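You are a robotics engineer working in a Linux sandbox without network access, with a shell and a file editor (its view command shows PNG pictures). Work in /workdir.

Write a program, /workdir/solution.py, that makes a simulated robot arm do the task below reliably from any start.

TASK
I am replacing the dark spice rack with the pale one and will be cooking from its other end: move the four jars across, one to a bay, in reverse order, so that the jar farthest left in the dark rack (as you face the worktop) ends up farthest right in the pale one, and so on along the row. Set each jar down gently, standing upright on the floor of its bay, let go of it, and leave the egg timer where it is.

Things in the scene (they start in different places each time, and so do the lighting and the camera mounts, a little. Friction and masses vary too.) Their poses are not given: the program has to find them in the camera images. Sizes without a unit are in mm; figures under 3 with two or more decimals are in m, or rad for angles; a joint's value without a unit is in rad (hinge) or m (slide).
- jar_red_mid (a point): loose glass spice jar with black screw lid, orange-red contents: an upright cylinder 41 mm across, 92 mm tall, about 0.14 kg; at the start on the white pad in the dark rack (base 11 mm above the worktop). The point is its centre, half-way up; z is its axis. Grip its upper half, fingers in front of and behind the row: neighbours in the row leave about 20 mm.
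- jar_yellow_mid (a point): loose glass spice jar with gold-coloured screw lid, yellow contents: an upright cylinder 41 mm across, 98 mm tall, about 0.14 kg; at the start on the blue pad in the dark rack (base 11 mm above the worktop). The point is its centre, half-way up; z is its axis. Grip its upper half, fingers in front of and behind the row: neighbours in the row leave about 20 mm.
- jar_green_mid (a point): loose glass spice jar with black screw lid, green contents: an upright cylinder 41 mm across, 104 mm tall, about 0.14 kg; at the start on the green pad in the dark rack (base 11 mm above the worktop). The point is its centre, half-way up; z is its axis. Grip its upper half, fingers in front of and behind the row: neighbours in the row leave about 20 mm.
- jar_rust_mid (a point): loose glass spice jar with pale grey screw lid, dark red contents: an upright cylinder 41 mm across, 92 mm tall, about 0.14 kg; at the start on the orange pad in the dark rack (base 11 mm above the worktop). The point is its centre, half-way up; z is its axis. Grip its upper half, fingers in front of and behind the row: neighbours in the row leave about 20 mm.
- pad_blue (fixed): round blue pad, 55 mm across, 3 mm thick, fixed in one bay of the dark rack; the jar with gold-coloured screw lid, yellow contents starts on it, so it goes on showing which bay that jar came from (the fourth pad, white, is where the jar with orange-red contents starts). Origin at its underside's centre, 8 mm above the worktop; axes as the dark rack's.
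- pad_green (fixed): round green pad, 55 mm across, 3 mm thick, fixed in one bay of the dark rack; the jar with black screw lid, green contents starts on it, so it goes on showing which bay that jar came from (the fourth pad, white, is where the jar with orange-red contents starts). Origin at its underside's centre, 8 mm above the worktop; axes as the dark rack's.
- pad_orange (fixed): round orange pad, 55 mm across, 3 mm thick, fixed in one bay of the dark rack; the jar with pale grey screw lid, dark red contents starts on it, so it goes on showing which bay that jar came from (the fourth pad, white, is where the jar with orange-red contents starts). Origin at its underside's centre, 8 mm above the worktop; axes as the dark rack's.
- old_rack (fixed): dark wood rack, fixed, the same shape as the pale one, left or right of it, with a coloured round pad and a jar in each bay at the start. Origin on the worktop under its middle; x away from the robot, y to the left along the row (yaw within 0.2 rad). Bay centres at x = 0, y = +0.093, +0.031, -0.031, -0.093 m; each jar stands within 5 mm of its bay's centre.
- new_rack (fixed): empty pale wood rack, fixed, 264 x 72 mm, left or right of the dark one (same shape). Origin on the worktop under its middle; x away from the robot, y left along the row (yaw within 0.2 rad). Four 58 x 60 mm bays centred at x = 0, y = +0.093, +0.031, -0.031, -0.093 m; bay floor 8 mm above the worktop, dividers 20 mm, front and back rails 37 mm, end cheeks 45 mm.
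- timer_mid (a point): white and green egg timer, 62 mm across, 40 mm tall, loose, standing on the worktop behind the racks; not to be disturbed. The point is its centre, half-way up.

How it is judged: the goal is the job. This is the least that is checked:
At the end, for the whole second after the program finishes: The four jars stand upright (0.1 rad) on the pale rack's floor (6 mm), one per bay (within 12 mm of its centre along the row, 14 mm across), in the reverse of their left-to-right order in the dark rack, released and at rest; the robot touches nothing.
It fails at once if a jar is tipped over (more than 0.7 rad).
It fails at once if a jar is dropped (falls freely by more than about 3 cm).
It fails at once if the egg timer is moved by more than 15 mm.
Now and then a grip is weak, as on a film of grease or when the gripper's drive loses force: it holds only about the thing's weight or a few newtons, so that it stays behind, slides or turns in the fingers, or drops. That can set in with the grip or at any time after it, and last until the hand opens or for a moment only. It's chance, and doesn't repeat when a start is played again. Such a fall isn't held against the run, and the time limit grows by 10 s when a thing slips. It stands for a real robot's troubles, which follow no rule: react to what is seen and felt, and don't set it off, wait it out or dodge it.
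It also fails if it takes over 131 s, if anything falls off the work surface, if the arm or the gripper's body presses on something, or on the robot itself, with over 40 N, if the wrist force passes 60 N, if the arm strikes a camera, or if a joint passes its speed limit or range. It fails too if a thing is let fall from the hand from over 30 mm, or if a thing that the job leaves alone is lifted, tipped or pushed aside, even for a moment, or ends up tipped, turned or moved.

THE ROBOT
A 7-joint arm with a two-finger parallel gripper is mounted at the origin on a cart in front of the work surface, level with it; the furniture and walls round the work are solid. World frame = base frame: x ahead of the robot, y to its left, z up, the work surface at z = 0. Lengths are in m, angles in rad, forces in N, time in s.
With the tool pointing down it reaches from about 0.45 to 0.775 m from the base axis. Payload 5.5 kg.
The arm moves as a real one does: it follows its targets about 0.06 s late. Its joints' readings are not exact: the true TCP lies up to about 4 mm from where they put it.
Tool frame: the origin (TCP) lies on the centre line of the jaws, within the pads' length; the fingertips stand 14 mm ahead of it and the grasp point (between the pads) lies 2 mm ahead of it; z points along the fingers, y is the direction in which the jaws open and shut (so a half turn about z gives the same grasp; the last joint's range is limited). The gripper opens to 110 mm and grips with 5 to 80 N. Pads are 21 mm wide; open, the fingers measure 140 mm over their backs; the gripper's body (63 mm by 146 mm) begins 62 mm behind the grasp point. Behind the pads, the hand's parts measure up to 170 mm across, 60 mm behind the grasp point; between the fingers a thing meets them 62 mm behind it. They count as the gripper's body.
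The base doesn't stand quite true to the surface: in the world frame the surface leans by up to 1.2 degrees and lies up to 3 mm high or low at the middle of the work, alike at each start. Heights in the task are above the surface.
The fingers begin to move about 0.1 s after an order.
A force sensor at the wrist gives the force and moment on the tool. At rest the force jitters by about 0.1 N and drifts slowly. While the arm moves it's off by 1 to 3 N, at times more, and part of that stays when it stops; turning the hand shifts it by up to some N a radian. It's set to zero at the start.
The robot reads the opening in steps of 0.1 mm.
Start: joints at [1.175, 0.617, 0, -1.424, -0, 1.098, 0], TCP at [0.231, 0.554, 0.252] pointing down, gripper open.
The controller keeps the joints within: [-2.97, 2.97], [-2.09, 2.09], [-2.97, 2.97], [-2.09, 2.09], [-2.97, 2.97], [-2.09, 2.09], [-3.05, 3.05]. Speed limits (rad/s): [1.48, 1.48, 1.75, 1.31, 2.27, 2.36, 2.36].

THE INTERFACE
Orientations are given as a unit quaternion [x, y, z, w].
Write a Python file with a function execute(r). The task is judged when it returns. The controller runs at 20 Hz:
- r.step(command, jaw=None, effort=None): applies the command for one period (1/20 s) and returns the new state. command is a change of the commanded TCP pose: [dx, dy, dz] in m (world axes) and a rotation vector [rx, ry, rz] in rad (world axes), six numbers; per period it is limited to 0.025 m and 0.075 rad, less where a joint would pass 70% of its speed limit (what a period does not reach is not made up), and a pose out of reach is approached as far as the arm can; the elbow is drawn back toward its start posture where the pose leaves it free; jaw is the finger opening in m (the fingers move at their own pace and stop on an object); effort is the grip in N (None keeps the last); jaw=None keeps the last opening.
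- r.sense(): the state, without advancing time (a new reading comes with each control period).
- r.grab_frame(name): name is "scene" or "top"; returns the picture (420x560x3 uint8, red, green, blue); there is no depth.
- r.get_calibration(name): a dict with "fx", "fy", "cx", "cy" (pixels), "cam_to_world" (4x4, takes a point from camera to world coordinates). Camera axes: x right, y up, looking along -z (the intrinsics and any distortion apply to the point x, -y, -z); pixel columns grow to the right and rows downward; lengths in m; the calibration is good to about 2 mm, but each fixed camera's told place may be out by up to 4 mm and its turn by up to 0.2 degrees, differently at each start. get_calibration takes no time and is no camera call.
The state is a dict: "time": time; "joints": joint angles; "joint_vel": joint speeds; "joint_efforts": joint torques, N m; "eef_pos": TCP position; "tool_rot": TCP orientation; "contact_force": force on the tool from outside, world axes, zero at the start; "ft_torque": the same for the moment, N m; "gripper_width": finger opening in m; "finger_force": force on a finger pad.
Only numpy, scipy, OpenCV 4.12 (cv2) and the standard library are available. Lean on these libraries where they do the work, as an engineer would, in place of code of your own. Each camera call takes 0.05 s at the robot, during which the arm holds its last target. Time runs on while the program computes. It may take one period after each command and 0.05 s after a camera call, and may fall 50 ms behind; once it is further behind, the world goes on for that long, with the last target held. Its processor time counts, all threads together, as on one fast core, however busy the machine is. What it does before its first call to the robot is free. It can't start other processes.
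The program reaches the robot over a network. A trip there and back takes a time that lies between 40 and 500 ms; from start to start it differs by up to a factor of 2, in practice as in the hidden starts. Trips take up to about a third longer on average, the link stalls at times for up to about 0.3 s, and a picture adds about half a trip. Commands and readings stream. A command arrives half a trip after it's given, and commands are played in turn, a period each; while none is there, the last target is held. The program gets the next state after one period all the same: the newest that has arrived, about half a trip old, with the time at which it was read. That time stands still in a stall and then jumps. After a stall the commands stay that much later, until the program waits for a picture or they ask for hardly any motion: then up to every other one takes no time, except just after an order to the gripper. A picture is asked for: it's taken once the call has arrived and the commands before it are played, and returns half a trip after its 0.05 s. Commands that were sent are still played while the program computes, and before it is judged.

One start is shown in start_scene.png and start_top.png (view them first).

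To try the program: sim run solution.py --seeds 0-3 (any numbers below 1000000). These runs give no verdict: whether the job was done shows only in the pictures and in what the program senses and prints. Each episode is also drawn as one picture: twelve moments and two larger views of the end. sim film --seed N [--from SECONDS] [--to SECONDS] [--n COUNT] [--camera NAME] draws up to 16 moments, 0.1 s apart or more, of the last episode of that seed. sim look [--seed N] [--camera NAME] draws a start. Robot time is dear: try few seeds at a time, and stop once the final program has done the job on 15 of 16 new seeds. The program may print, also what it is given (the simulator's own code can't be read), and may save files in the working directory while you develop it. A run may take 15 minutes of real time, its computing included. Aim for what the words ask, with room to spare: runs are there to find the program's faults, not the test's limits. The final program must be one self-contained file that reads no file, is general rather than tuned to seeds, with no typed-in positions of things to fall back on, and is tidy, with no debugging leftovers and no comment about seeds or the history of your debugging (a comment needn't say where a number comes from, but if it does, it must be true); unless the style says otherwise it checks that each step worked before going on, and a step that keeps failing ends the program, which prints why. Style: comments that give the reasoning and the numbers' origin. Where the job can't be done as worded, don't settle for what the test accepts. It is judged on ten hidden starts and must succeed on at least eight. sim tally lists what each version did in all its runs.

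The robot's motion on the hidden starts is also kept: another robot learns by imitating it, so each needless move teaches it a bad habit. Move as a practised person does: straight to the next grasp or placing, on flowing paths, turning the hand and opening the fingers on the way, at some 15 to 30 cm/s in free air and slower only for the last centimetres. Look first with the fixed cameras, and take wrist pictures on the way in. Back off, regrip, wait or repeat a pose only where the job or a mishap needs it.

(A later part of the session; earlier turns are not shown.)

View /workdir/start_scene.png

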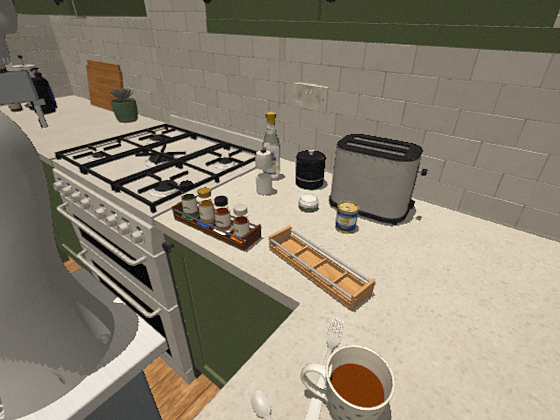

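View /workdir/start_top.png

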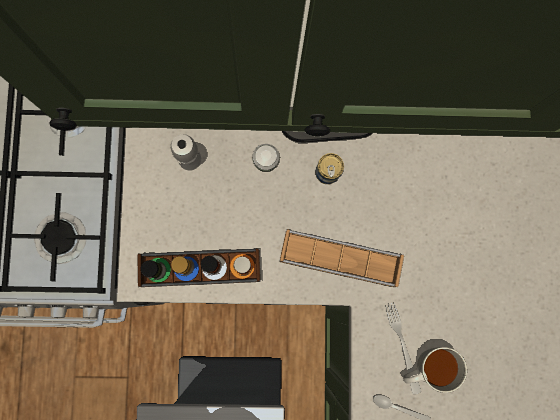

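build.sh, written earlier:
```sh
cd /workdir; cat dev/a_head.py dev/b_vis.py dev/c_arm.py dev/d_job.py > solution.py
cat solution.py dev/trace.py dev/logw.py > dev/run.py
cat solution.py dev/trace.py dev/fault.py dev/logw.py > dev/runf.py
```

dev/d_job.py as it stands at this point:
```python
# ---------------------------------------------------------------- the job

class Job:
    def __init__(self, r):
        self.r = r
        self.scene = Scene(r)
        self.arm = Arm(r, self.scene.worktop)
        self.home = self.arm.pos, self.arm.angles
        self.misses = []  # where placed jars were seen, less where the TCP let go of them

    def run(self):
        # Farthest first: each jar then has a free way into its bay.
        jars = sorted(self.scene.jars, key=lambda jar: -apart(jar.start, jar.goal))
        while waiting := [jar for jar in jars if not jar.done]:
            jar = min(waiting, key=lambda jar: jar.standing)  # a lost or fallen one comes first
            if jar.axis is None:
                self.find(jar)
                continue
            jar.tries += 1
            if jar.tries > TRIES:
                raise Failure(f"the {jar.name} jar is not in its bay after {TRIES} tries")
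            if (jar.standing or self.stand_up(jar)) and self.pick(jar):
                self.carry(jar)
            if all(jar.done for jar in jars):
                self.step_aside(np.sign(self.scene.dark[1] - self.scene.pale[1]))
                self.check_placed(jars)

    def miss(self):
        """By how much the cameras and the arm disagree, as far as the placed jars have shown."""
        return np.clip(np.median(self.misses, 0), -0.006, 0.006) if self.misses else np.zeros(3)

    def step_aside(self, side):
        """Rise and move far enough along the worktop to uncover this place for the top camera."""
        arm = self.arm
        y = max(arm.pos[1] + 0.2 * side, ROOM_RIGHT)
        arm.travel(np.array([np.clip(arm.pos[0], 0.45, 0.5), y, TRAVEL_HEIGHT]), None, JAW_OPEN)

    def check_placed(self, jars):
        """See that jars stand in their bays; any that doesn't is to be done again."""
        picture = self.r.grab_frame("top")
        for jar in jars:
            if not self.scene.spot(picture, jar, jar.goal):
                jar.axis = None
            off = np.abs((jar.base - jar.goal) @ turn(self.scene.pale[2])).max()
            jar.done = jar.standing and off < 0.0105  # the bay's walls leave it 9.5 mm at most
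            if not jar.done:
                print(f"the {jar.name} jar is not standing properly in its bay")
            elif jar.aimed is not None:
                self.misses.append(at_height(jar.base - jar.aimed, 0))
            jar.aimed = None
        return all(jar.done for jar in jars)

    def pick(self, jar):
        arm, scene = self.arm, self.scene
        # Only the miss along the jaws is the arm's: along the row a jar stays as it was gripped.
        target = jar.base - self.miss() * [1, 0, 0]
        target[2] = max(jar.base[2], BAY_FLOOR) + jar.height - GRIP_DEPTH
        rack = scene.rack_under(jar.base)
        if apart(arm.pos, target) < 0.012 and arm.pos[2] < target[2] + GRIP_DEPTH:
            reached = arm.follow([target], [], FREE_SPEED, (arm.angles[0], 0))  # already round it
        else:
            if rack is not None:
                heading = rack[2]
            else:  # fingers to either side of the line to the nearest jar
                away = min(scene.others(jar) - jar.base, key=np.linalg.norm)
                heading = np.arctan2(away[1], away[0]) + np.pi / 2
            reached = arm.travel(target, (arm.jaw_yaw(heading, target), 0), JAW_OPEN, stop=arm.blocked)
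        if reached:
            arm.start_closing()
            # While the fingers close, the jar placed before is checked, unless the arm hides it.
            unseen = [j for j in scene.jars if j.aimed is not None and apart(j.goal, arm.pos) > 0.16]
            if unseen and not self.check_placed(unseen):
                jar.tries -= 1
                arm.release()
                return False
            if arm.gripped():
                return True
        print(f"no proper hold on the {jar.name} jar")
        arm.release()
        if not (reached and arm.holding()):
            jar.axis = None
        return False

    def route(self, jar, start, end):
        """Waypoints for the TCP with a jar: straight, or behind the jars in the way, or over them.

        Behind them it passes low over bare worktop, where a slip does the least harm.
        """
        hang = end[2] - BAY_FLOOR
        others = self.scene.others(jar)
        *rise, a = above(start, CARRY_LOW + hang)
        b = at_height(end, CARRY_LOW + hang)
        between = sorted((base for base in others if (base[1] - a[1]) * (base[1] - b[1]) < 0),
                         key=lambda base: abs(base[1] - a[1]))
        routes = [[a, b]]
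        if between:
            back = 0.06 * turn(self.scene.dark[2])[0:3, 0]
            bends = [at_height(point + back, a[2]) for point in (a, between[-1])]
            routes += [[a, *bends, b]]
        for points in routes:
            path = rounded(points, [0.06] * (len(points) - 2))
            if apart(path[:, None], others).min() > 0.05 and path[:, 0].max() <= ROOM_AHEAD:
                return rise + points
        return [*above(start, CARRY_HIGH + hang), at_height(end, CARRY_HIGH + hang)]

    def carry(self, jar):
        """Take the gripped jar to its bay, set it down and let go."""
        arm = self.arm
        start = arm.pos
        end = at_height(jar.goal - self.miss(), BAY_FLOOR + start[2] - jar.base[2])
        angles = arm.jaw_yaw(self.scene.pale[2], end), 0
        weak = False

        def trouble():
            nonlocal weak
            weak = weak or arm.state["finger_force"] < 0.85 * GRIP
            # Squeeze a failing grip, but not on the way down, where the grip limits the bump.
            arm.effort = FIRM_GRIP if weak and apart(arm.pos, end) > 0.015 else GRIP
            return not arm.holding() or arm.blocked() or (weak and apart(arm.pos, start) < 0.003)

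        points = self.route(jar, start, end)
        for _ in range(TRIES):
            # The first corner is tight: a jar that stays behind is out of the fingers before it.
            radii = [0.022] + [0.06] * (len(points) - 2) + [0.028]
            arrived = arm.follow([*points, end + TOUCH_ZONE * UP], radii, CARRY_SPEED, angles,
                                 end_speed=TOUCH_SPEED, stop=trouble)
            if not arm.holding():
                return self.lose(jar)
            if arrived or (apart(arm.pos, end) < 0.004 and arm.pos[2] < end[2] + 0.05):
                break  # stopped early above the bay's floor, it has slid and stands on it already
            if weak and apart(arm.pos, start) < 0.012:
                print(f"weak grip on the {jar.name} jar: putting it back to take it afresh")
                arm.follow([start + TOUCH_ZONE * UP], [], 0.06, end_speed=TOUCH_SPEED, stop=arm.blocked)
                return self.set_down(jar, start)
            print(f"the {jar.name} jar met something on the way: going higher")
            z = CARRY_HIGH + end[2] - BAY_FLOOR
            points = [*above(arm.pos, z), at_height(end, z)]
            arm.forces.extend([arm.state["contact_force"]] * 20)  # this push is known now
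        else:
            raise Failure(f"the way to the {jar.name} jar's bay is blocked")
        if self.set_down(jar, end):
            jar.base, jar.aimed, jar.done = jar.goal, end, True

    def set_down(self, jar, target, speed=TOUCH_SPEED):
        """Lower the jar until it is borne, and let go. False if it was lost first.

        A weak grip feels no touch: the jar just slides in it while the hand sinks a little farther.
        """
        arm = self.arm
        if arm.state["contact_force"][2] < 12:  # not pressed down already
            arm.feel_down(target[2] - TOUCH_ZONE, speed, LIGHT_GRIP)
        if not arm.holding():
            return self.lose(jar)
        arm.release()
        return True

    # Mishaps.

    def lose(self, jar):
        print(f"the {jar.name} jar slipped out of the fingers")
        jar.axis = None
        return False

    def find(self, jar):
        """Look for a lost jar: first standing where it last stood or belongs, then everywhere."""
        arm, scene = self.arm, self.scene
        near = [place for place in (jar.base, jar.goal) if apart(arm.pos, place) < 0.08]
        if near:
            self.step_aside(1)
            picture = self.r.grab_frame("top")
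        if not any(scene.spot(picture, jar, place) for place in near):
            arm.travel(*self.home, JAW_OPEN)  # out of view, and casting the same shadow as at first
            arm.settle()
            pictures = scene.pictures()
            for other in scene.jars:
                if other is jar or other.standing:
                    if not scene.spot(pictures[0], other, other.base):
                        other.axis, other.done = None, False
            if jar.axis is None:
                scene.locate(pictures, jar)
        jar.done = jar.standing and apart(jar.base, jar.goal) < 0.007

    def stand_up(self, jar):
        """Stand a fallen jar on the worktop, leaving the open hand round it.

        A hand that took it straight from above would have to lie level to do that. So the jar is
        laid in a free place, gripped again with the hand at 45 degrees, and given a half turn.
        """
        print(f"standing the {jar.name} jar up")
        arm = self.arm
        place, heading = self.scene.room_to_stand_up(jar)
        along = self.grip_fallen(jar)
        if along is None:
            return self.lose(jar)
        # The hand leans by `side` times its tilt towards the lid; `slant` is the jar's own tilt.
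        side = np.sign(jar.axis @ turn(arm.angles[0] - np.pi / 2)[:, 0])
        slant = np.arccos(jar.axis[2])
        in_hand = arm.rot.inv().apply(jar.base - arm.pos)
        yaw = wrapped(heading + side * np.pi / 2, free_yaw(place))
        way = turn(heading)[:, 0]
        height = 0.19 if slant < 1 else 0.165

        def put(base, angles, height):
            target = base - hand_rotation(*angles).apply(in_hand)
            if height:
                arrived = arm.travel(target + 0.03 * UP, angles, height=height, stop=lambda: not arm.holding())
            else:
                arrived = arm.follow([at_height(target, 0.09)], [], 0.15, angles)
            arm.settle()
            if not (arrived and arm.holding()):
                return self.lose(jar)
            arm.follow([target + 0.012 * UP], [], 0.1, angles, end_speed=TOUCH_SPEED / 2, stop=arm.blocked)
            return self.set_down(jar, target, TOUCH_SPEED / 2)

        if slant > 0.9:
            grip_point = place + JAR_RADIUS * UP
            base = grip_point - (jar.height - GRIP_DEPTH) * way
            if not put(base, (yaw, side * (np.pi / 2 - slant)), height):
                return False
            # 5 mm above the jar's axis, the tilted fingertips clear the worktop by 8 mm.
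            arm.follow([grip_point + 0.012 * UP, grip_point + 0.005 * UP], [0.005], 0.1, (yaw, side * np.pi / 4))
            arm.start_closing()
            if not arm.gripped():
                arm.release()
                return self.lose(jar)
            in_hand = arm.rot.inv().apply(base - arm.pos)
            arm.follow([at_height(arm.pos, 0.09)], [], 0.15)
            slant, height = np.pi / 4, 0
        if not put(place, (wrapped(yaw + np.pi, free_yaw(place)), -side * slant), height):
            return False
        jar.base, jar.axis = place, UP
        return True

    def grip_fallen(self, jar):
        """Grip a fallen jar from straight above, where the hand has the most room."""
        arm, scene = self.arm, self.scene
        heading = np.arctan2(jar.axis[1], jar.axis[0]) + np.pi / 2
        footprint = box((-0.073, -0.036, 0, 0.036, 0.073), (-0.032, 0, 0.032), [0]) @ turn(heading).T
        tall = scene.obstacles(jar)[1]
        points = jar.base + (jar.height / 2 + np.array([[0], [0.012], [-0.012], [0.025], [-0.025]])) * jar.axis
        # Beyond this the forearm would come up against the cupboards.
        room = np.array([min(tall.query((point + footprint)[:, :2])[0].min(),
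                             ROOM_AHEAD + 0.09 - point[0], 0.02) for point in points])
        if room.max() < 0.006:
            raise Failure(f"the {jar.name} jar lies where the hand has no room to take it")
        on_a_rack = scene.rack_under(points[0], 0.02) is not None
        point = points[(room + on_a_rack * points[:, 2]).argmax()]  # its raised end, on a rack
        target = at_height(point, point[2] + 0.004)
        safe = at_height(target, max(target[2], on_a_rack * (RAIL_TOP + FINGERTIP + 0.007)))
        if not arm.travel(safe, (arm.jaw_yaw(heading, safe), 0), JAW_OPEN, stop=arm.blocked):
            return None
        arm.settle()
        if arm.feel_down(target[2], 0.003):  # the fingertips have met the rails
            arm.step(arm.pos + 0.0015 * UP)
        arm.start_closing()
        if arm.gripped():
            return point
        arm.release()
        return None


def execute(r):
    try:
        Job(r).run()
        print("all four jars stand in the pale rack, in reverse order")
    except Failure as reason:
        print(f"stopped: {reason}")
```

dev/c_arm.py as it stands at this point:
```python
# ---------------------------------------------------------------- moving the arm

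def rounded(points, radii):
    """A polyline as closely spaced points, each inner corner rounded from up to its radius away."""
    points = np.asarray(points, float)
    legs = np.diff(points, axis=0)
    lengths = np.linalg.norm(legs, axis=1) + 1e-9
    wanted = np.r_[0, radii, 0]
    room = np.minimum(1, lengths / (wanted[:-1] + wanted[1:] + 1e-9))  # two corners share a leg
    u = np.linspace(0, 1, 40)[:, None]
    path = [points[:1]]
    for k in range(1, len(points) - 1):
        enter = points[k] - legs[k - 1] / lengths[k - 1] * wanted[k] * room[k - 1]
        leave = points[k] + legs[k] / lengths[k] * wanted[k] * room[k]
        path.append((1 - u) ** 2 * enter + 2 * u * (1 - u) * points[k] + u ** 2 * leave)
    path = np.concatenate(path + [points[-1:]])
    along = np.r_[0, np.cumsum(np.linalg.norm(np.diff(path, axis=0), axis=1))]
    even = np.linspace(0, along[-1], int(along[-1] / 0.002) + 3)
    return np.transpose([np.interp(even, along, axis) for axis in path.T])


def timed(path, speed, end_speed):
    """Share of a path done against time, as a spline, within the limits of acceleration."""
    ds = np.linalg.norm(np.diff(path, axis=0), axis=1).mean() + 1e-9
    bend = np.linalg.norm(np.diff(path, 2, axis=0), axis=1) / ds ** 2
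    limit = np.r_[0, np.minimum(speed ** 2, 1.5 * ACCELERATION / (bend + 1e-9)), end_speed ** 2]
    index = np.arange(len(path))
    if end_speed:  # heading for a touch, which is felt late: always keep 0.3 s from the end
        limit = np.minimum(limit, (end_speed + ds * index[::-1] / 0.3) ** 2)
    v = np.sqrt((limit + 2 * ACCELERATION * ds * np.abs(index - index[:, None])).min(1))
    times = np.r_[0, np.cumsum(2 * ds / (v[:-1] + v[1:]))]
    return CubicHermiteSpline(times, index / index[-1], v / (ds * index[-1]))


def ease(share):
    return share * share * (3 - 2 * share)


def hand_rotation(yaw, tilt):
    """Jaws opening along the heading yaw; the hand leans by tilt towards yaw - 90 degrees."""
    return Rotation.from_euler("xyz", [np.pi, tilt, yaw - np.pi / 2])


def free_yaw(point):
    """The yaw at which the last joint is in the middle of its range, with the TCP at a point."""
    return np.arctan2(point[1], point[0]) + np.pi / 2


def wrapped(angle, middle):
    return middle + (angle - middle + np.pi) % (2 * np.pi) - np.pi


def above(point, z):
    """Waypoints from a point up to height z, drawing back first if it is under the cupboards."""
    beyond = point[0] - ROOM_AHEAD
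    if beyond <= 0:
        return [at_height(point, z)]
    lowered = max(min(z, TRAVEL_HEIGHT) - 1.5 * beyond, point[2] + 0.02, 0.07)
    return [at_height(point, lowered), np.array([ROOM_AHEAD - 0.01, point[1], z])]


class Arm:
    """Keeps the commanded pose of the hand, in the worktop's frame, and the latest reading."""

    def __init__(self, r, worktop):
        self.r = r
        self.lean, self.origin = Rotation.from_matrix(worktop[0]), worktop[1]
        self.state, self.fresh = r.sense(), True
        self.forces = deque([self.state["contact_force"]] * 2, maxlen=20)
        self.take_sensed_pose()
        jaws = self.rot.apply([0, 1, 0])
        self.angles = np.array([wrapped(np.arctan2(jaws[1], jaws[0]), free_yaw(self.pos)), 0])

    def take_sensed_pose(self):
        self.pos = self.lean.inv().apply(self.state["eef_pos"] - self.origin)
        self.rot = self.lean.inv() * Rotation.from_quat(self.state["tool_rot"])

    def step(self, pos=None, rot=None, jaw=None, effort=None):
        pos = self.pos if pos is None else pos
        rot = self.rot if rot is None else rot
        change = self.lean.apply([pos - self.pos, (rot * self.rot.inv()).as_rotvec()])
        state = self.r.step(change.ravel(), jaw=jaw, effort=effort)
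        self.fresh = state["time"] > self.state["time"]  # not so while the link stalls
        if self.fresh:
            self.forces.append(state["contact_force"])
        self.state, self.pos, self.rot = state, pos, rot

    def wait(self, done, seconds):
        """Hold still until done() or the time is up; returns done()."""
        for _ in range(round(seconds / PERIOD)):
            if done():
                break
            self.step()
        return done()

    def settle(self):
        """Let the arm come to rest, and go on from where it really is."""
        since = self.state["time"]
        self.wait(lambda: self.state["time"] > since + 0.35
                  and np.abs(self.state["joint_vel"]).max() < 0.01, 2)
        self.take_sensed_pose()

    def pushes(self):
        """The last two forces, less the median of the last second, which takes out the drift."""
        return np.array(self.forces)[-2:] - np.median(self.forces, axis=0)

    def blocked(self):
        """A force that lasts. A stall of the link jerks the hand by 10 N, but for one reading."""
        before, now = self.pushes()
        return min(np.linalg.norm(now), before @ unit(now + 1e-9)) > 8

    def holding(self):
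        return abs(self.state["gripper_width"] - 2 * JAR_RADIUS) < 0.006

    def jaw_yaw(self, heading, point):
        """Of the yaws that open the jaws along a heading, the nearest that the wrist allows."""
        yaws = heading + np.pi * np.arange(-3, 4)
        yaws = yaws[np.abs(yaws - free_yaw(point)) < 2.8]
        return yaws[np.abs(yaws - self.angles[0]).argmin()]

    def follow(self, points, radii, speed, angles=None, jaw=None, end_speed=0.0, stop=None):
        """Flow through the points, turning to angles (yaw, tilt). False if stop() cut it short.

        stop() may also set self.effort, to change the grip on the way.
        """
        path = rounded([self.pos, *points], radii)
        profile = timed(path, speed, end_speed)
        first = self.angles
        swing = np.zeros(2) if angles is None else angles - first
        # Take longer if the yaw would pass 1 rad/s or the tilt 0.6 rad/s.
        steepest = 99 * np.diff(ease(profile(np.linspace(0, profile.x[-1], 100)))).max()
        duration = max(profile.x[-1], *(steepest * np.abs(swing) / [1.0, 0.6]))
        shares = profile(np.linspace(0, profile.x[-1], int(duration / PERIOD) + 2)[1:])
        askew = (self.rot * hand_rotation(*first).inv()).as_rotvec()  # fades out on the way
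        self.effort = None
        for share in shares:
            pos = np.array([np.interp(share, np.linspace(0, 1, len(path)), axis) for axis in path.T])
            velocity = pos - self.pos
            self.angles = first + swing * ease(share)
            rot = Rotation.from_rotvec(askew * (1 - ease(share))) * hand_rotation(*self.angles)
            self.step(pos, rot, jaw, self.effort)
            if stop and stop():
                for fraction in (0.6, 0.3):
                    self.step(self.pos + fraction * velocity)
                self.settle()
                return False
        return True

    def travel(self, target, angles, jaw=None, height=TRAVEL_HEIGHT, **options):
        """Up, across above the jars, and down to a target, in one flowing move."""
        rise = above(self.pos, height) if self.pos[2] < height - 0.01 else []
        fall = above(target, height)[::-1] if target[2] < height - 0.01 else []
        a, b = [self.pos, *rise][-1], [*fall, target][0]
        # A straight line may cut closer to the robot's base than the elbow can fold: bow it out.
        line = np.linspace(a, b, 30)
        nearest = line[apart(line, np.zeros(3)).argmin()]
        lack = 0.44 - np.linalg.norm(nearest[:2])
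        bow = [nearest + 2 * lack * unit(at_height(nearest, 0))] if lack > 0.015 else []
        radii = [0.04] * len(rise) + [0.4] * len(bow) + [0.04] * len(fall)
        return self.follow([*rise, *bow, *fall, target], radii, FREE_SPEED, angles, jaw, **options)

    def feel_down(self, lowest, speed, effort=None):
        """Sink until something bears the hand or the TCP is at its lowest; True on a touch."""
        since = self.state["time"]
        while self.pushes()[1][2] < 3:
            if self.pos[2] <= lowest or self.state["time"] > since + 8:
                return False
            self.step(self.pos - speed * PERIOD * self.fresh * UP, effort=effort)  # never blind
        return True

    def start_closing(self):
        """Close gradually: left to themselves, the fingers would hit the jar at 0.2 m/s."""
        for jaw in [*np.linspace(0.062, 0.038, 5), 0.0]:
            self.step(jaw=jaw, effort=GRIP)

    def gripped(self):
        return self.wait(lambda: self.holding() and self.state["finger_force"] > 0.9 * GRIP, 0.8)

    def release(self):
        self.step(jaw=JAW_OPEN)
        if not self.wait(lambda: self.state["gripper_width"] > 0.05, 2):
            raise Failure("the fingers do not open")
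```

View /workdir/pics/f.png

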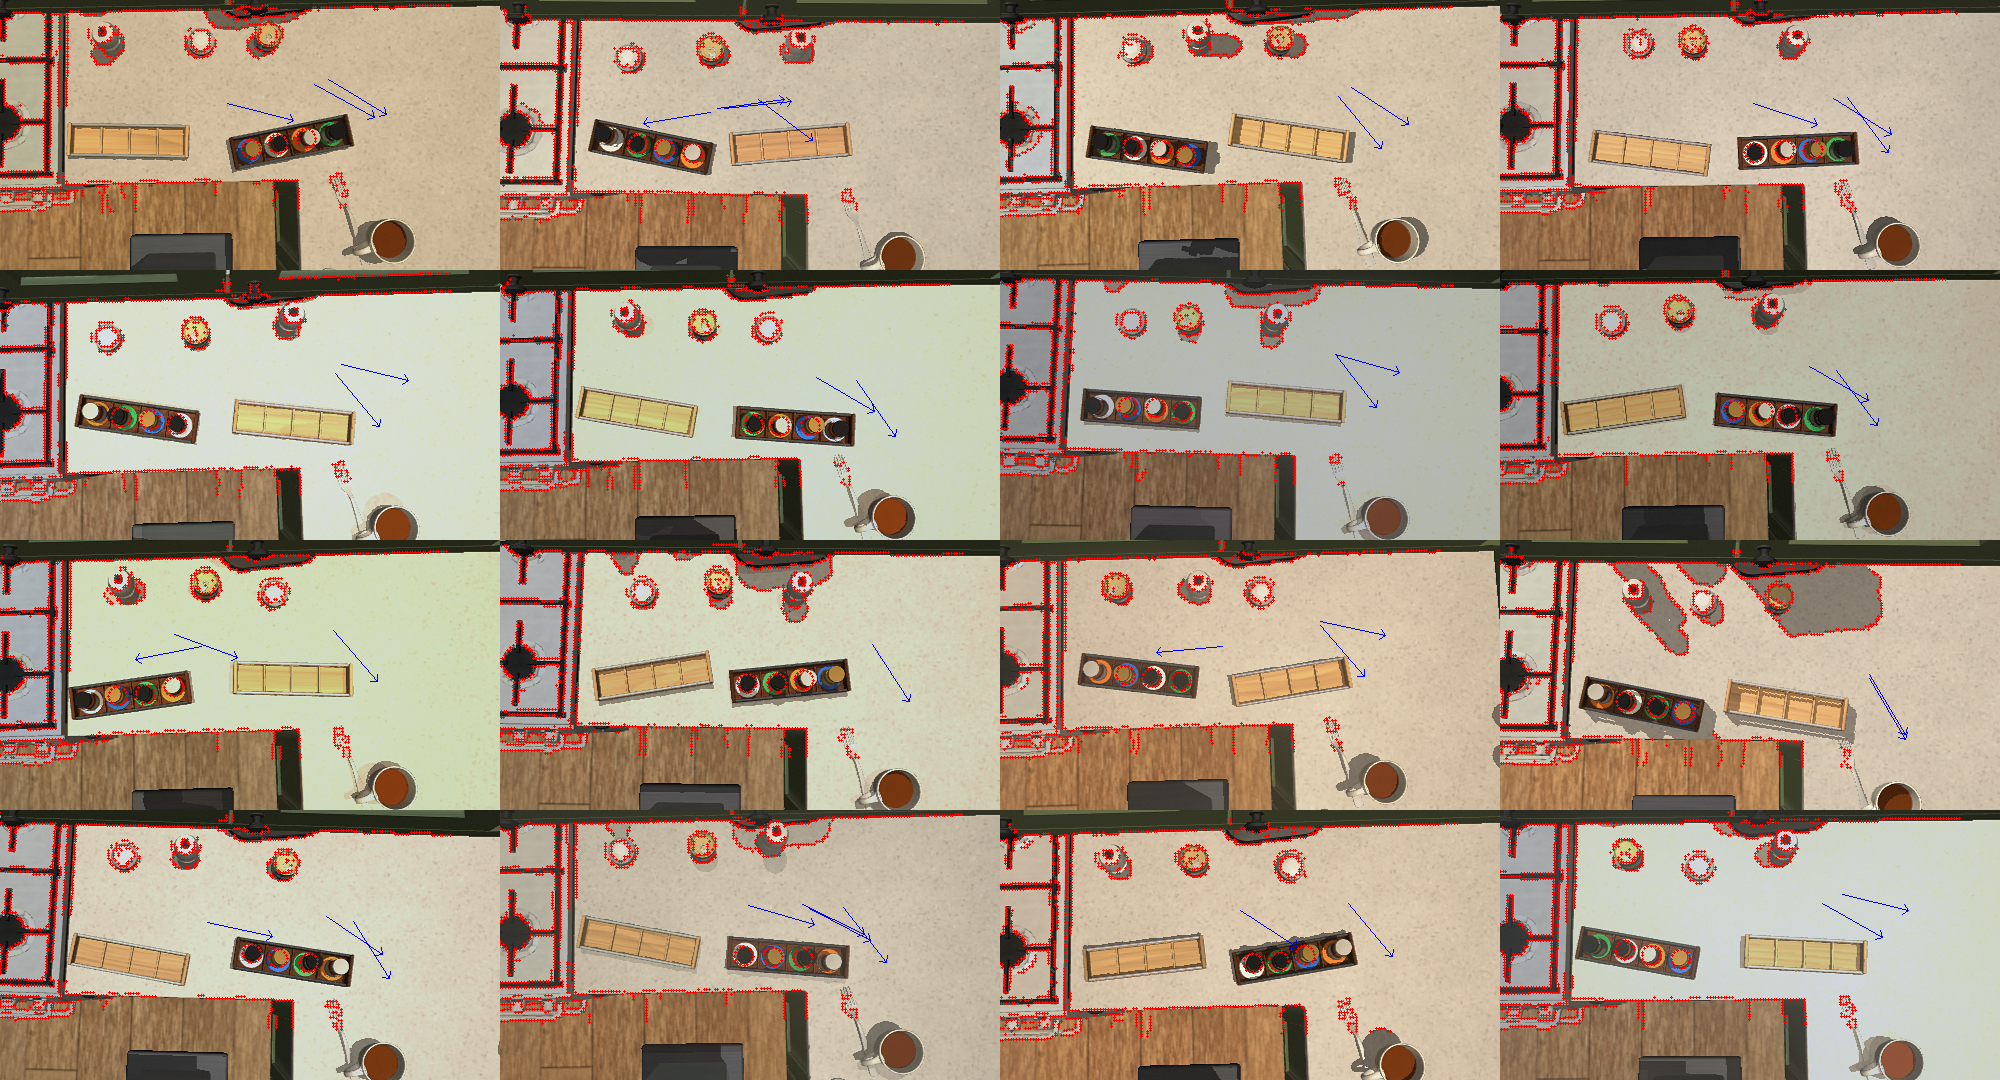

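```bash
cd /workdir; python3 - <<'E'
s=open('dev/d_job.py').read()
old=s[s.index("    def stand_up("):s.index("def execute")]
new='''    def stand_up(self, jar):
        """Stand a fallen jar on the worktop, leaving the open hand round it; False if that fails.

        A hand that took it from straight above would have to lie level to do that. So the jar is
        laid in a free place, gripped again with the hand leaning, and given a half turn.
        """
        print(f"standing the {jar.name} jar up")
        arm = self.arm
        place, heading = self.scene.room_to_stand_up(jar)
        if not self.grip_fallen(jar):
            return False
        # `side` is the sign of a tilt towards the lid, `slant` the angle between hand and jar.
        side = np.sign(jar.axis @ turn(arm.angles[0] - np.pi / 2)[:, 0])
        slant = np.arccos(jar.axis[2])
        yaw = wrapped(heading + side * np.pi / 2, free_yaw(place))
        height = 0.165 if slant > 1.2 else 0.19  # a jar that hangs down needs more to clear the others
        if slant > 0.9:
            grip_point = place + JAR_RADIUS * UP
            laid = grip_point - (jar.height - GRIP_DEPTH) * turn(heading)[:, 0]
            if not self.put(jar, laid, (yaw, side * (np.pi / 2 - slant)), height):
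                return False
            # Leaning 0.65 rad, 5 mm above the jar's axis, the fingertips clear the worktop by
            # 8 mm and the hand's body clears a rack by 10 mm.
            lean = 0.65
            arm.follow([grip_point + 0.012 * UP, grip_point + 0.005 * UP], [0.005], 0.1, (yaw, side * lean))
            arm.start_closing()
            if not arm.gripped():
                return self.let_go(jar)
            slant, height = np.pi / 2 - lean, None
        if not self.put(jar, place, (wrapped(yaw + np.pi, free_yaw(place)), -side * slant), height):
            return False
        jar.axis = UP
        return True

    def put(self, jar, base, angles, height):
        """Lift the gripped jar, turn the hand, and set the jar down with its base at a point.

        It travels at the given height; with None it stays over its place, just clear of the worktop.
        """
        arm = self.arm
        target = base - (hand_rotation(*angles) * arm.rot.inv()).apply(jar.base - arm.pos)
        rise, fall = ([at_height(point, 0.09)] if height is None else above(point, height)
                      for point in (arm.pos, target))
        moves = [(rise, None, 0), (fall[-1:], angles, 0),
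                 ([*fall[-2::-1], target + 1.5 * TOUCH_ZONE * UP], None, TOUCH_SPEED / 2)]
        for points, turn_to, end_speed in moves:
            arm.follow(points, [0.03] * (len(points) - 1), 0.2, turn_to, end_speed=end_speed,
                       stop=lambda: not arm.holding())
            if not arm.holding():
                return self.lose(jar)
        jar.base = base
        return self.set_down(jar, target, TOUCH_SPEED / 2)

    def grip_fallen(self, jar):
        """Grip a fallen jar from straight above, at a point of it where the hand has room."""
        arm, scene = self.arm, self.scene
        heading = np.arctan2(jar.axis[1], jar.axis[0]) + np.pi / 2
        footprint = box(np.linspace(-0.073, 0.073, 9), (-0.032, 0, 0.032), [0]) @ turn(heading).T
        tall = scene.obstacles(jar)[1]
        points = jar.base + np.outer(jar.height / 2 + np.array([0, 0.012, -0.012, 0.025, -0.025]), jar.axis)
        # A low hand can go 90 mm past ROOM_AHEAD before the forearm nears the cupboards.
        room = np.array([min(tall.query((point + footprint)[:, :2])[0].min(),
                             ROOM_AHEAD + 0.09 - point[0], 0.02) for point in points])
        if room.max() < 0.005:
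            raise Failure(f"the {jar.name} jar lies where the hand has no room to take it")
        # On a rack the rails stop the fingertips about level with the jar's axis: take its raised
        # end, and creep the last millimetres.
        on_rails = scene.rack_under(points[0], 0.02) is not None
        target = points[np.where(room < 0.005, -1, room + on_rails * points[:, 2]).argmax()] + 0.004 * UP
        clear = at_height(target, max(target[2], on_rails * (RAIL_TOP + FINGERTIP + 0.007)))
        if arm.travel(clear, (arm.jaw_yaw(heading, clear), 0), JAW_OPEN, stop=arm.blocked):
            if clear[2] > target[2]:
                arm.settle()
                if arm.feel_down(target[2], 0.003):
                    arm.step(arm.pos + 0.0015 * UP)
            arm.start_closing()
            if arm.gripped():
                return True
        return self.let_go(jar)


'''
s=s.replace(old,new)
s=s.replace('''    def find(self''','''    def let_go(self, jar):
        print(f"no proper hold on the {jar.name} jar")
        self.arm.release()
        jar.axis = None
        return False

    def find(self''')
s=s.replace('''        print(f"no proper hold on the {jar.name} jar")
        arm.release()
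        if not (reached and arm.holding()):
            jar.axis = None
        return False
''','''            if arm.holding():
                print(f"weak grip on the {jar.name} jar: taking it afresh")
                arm.release()
                return False
        return self.let_go(jar)
''')
open('dev/d_job.py','w').write(s)
s=open('dev/c_arm.py').read()
s=s.replace("def travel(self, target, angles, jaw=None, height=TRAVEL_HEIGHT, **options):","def travel(self, target, angles, stop=None):").replace("to a target, in one flowing move.\"\"\"\n","to a target, in one flowing move, fingers open.\"\"\"\n        height = TRAVEL_HEIGHT\n").replace("angles, jaw, **options)","angles, JAW_OPEN, stop=stop)")
s=s.replace("        self.state, self.fresh = r.sense(), True\n","        self.state, self.fresh, self.effort = r.sense(), True, None\n")
open('dev/c_arm.py','w').write(s)
s=open('dev/d_job.py').read()
s=s.replace(", JAW_OPEN, stop=arm.blocked)",", stop=arm.blocked)").replace("None, JAW_OPEN)","None)").replace("*self.home, JAW_OPEN)","*self.home)")
open('dev/d_job.py','w').write(s)
E
cat > dev/fault.py <<'E'

# ---- dev fault injection: plan = {carry number: (kind, share of the carry)}
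_rng=np.random.default_rng()
_plan=eval(open('/workdir/dev/plan.txt').read())
_carry=Job.carry; _n=[0]
def _faulty(self,jar):
    f=_plan.get(_n[0]); _n[0]+=1
    if not f: return _carry(self,jar)
    kind,at=f; arm=self.arm; r=arm.r; k=[0]
    if at is None: at=int(_rng.integers(12,14+apart(arm.pos,jar.goal)/.0125))
    print("   inject",kind,jar.name,at)
    class W:
        def step(s,c,jaw=None,effort=None):
            i=k[0]-at; k[0]+=1
            n={"drop":6,"stay":12,"slide":1}.get(kind,0)
            if 0<=i<n: jaw=.0412 if kind=="slide" else .044
            elif n and i==n: jaw=0.
            st=dict(r.step(c,jaw=jaw,effort=effort))
            if kind=="weak" and i>=4: st["finger_force"]*=.68
            if kind in("drop","stay","slide") and 0<=i<n+7: st["finger_force"]=15.
            return st
    arm.r=W()
    try: return _carry(self,jar)
    finally: arm.r=r
Job.carry=_faulty
E
sh dev/build.sh; sim run dev/run.py --seeds 13-14 | grep -v drawn
echo '{0:("stay",0),2:("weak",0),4:("slide",20),5:("weak",15)}' > dev/plan.txt; sim run dev/runf.py --seeds 15-16
```

```text
seed 13: ran (32.78 s, 0.23 s of it while the program computed)
  peaks (forces smoothed over 0.04 s; joint_speed as a share of its limit): {'wrist_N': 9.15, 'joint_speed': 0.4}
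  printed:
       9.7s set rust True dz -4.0 maxF 9.3
       13.0s seen [('rust', array([1.6, 2.5]))]
       17.4s set green True dz -8.0 maxF 9.1
       20.3s seen [('green', array([-0.3, -2.2]))]
       24.3s set yellow True dz -5.0 maxF 9.0
       26.8s seen [('yellow', array([0.4, 1.5]))]
       29.7s set red True dz -5.0 maxF 8.8
       31.4s seen [('rust', array([1.6, 2.5])), ('green', array([-0.3, -2.2])), ('yellow', array([0.4, 1.5])), ('red', array([ 0.6, -2.7]))]
    all four jars stand in the pale rack, in reverse order
    log c1ec1
seed 14: ran (31.89 s, 0.21 s of it while the program computed)
  peaks (forces smoothed over 0.04 s; joint_speed as a share of its limit): {'wrist_N': 32.24, 'joint_speed': 0.43}
  printed:
       9.5s set rust True dz -2.0 maxF 10.4
       12.8s seen [('rust', array([-0.5,  2.9]))]
       17.1s set yellow True dz -5.0 maxF 10.6
       19.9s seen [('yellow', array([ 0.6, -0.8]))]
       23.6s set green True dz -5.0 maxF 10.0
       26.1s seen [('green', array([ 0.5, -2.2]))]
       28.8s set red True dz 7.6 maxF 33.1
       30.6s seen [('rust', array([-0.5,  2.9])), ('yellow', array([ 1.3, -0.8])), ('green', array([ 0.6, -1.5])), ('red', array([ 1.3, -0.8]))]
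    all four jars stand in the pale rack, in reverse order
    log 8caac
2 run
seed 15: ran (49.2 s, 0.33 s of it while the program computed)
  peaks (forces smoothed over 0.04 s; joint_speed as a share of its limit): {'wrist_N': 33.54, 'joint_speed': 0.64}
  printed:
       inject stay green 0
    the green jar slipped out of the fingers
       9.8s found green [490.8 153.1  11. ] [  0.   0. 100.] False
       17.2s set green True dz -0.0 maxF 10.9
       20.6s seen [('green', array([ 4.3, -1.8]))]
       inject weak red 0
    weak grip on the red jar: putting it back to take it afresh
       22.7s set red True dz -3.0 maxF 11.9
       27.5s set red True dz -2.0 maxF 11.8
       30.5s seen [('red', array([-1.5,  2. ]))]
       inject slide rust 20
       33.9s set rust True dz 11.1 maxF 33.8
    no proper hold on the yellow jar
       39.9s found yellow [459.  -32.6  11. ] [  0.   0. 100.] False
       43.5s seen [('rust', array([0., 0.]))]
       inject weak yellow 15
       46.2s set yellow True dz -1.0 maxF 11.8
       47.8s seen [('green', array([ 3.6, -1.9])), ('red', array([-1.5,  2. ])), ('rust', array([0., 0.])), ('yellow', array([0., 0.]))]
    all four jars stand in the pale rack, in reverse order
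    log 45222
seed 16: ran (49.59 s, 0.47 s of it while the program computed)
  peaks (forces smoothed over 0.04 s; joint_speed as a share of its limit): {'wrist_N': 27.71, 'joint_speed': 0.62}
  printed:
       inject stay red 0
    the red jar slipped out of the fingers
       13.2s found red [ 469.5 -402.2   11. ] [  0.   0. 100.] False
       23.3s set red True dz -5.0 maxF 9.8
       26.8s seen [('red', array([1.6, 1.2]))]
       inject weak yellow 0
    weak grip on the yellow jar: putting it back to take it afresh
       29.8s set yellow True dz -3.0 maxF 9.8
       34.4s set yellow True dz -1.0 maxF 10.4
       37.4s seen [('yellow', array([ 0.7, -0.1]))]
       inject slide rust 20
       40.6s set rust True dz 7.0 maxF 28.5
       43.1s seen [('rust', array([ 0.6, -0.8]))]
       inject weak green 15
       46.4s set green True dz -7.0 maxF 10.0
       48.2s seen [('red', array([1.6, 1.2])), ('yellow', array([ 0.7, -0.1])), ('rust', array([ 0.6, -0.8])), ('green', array([-0.9, -1.3]))]
    all four jars stand in the pale rack, in reverse order
    log 31d3a
seed 15 drawn, picture: /workdir/pics/film_36_15.png
seed 16 drawn, picture: /workdir/pics/film_36_16.png
2 run
```

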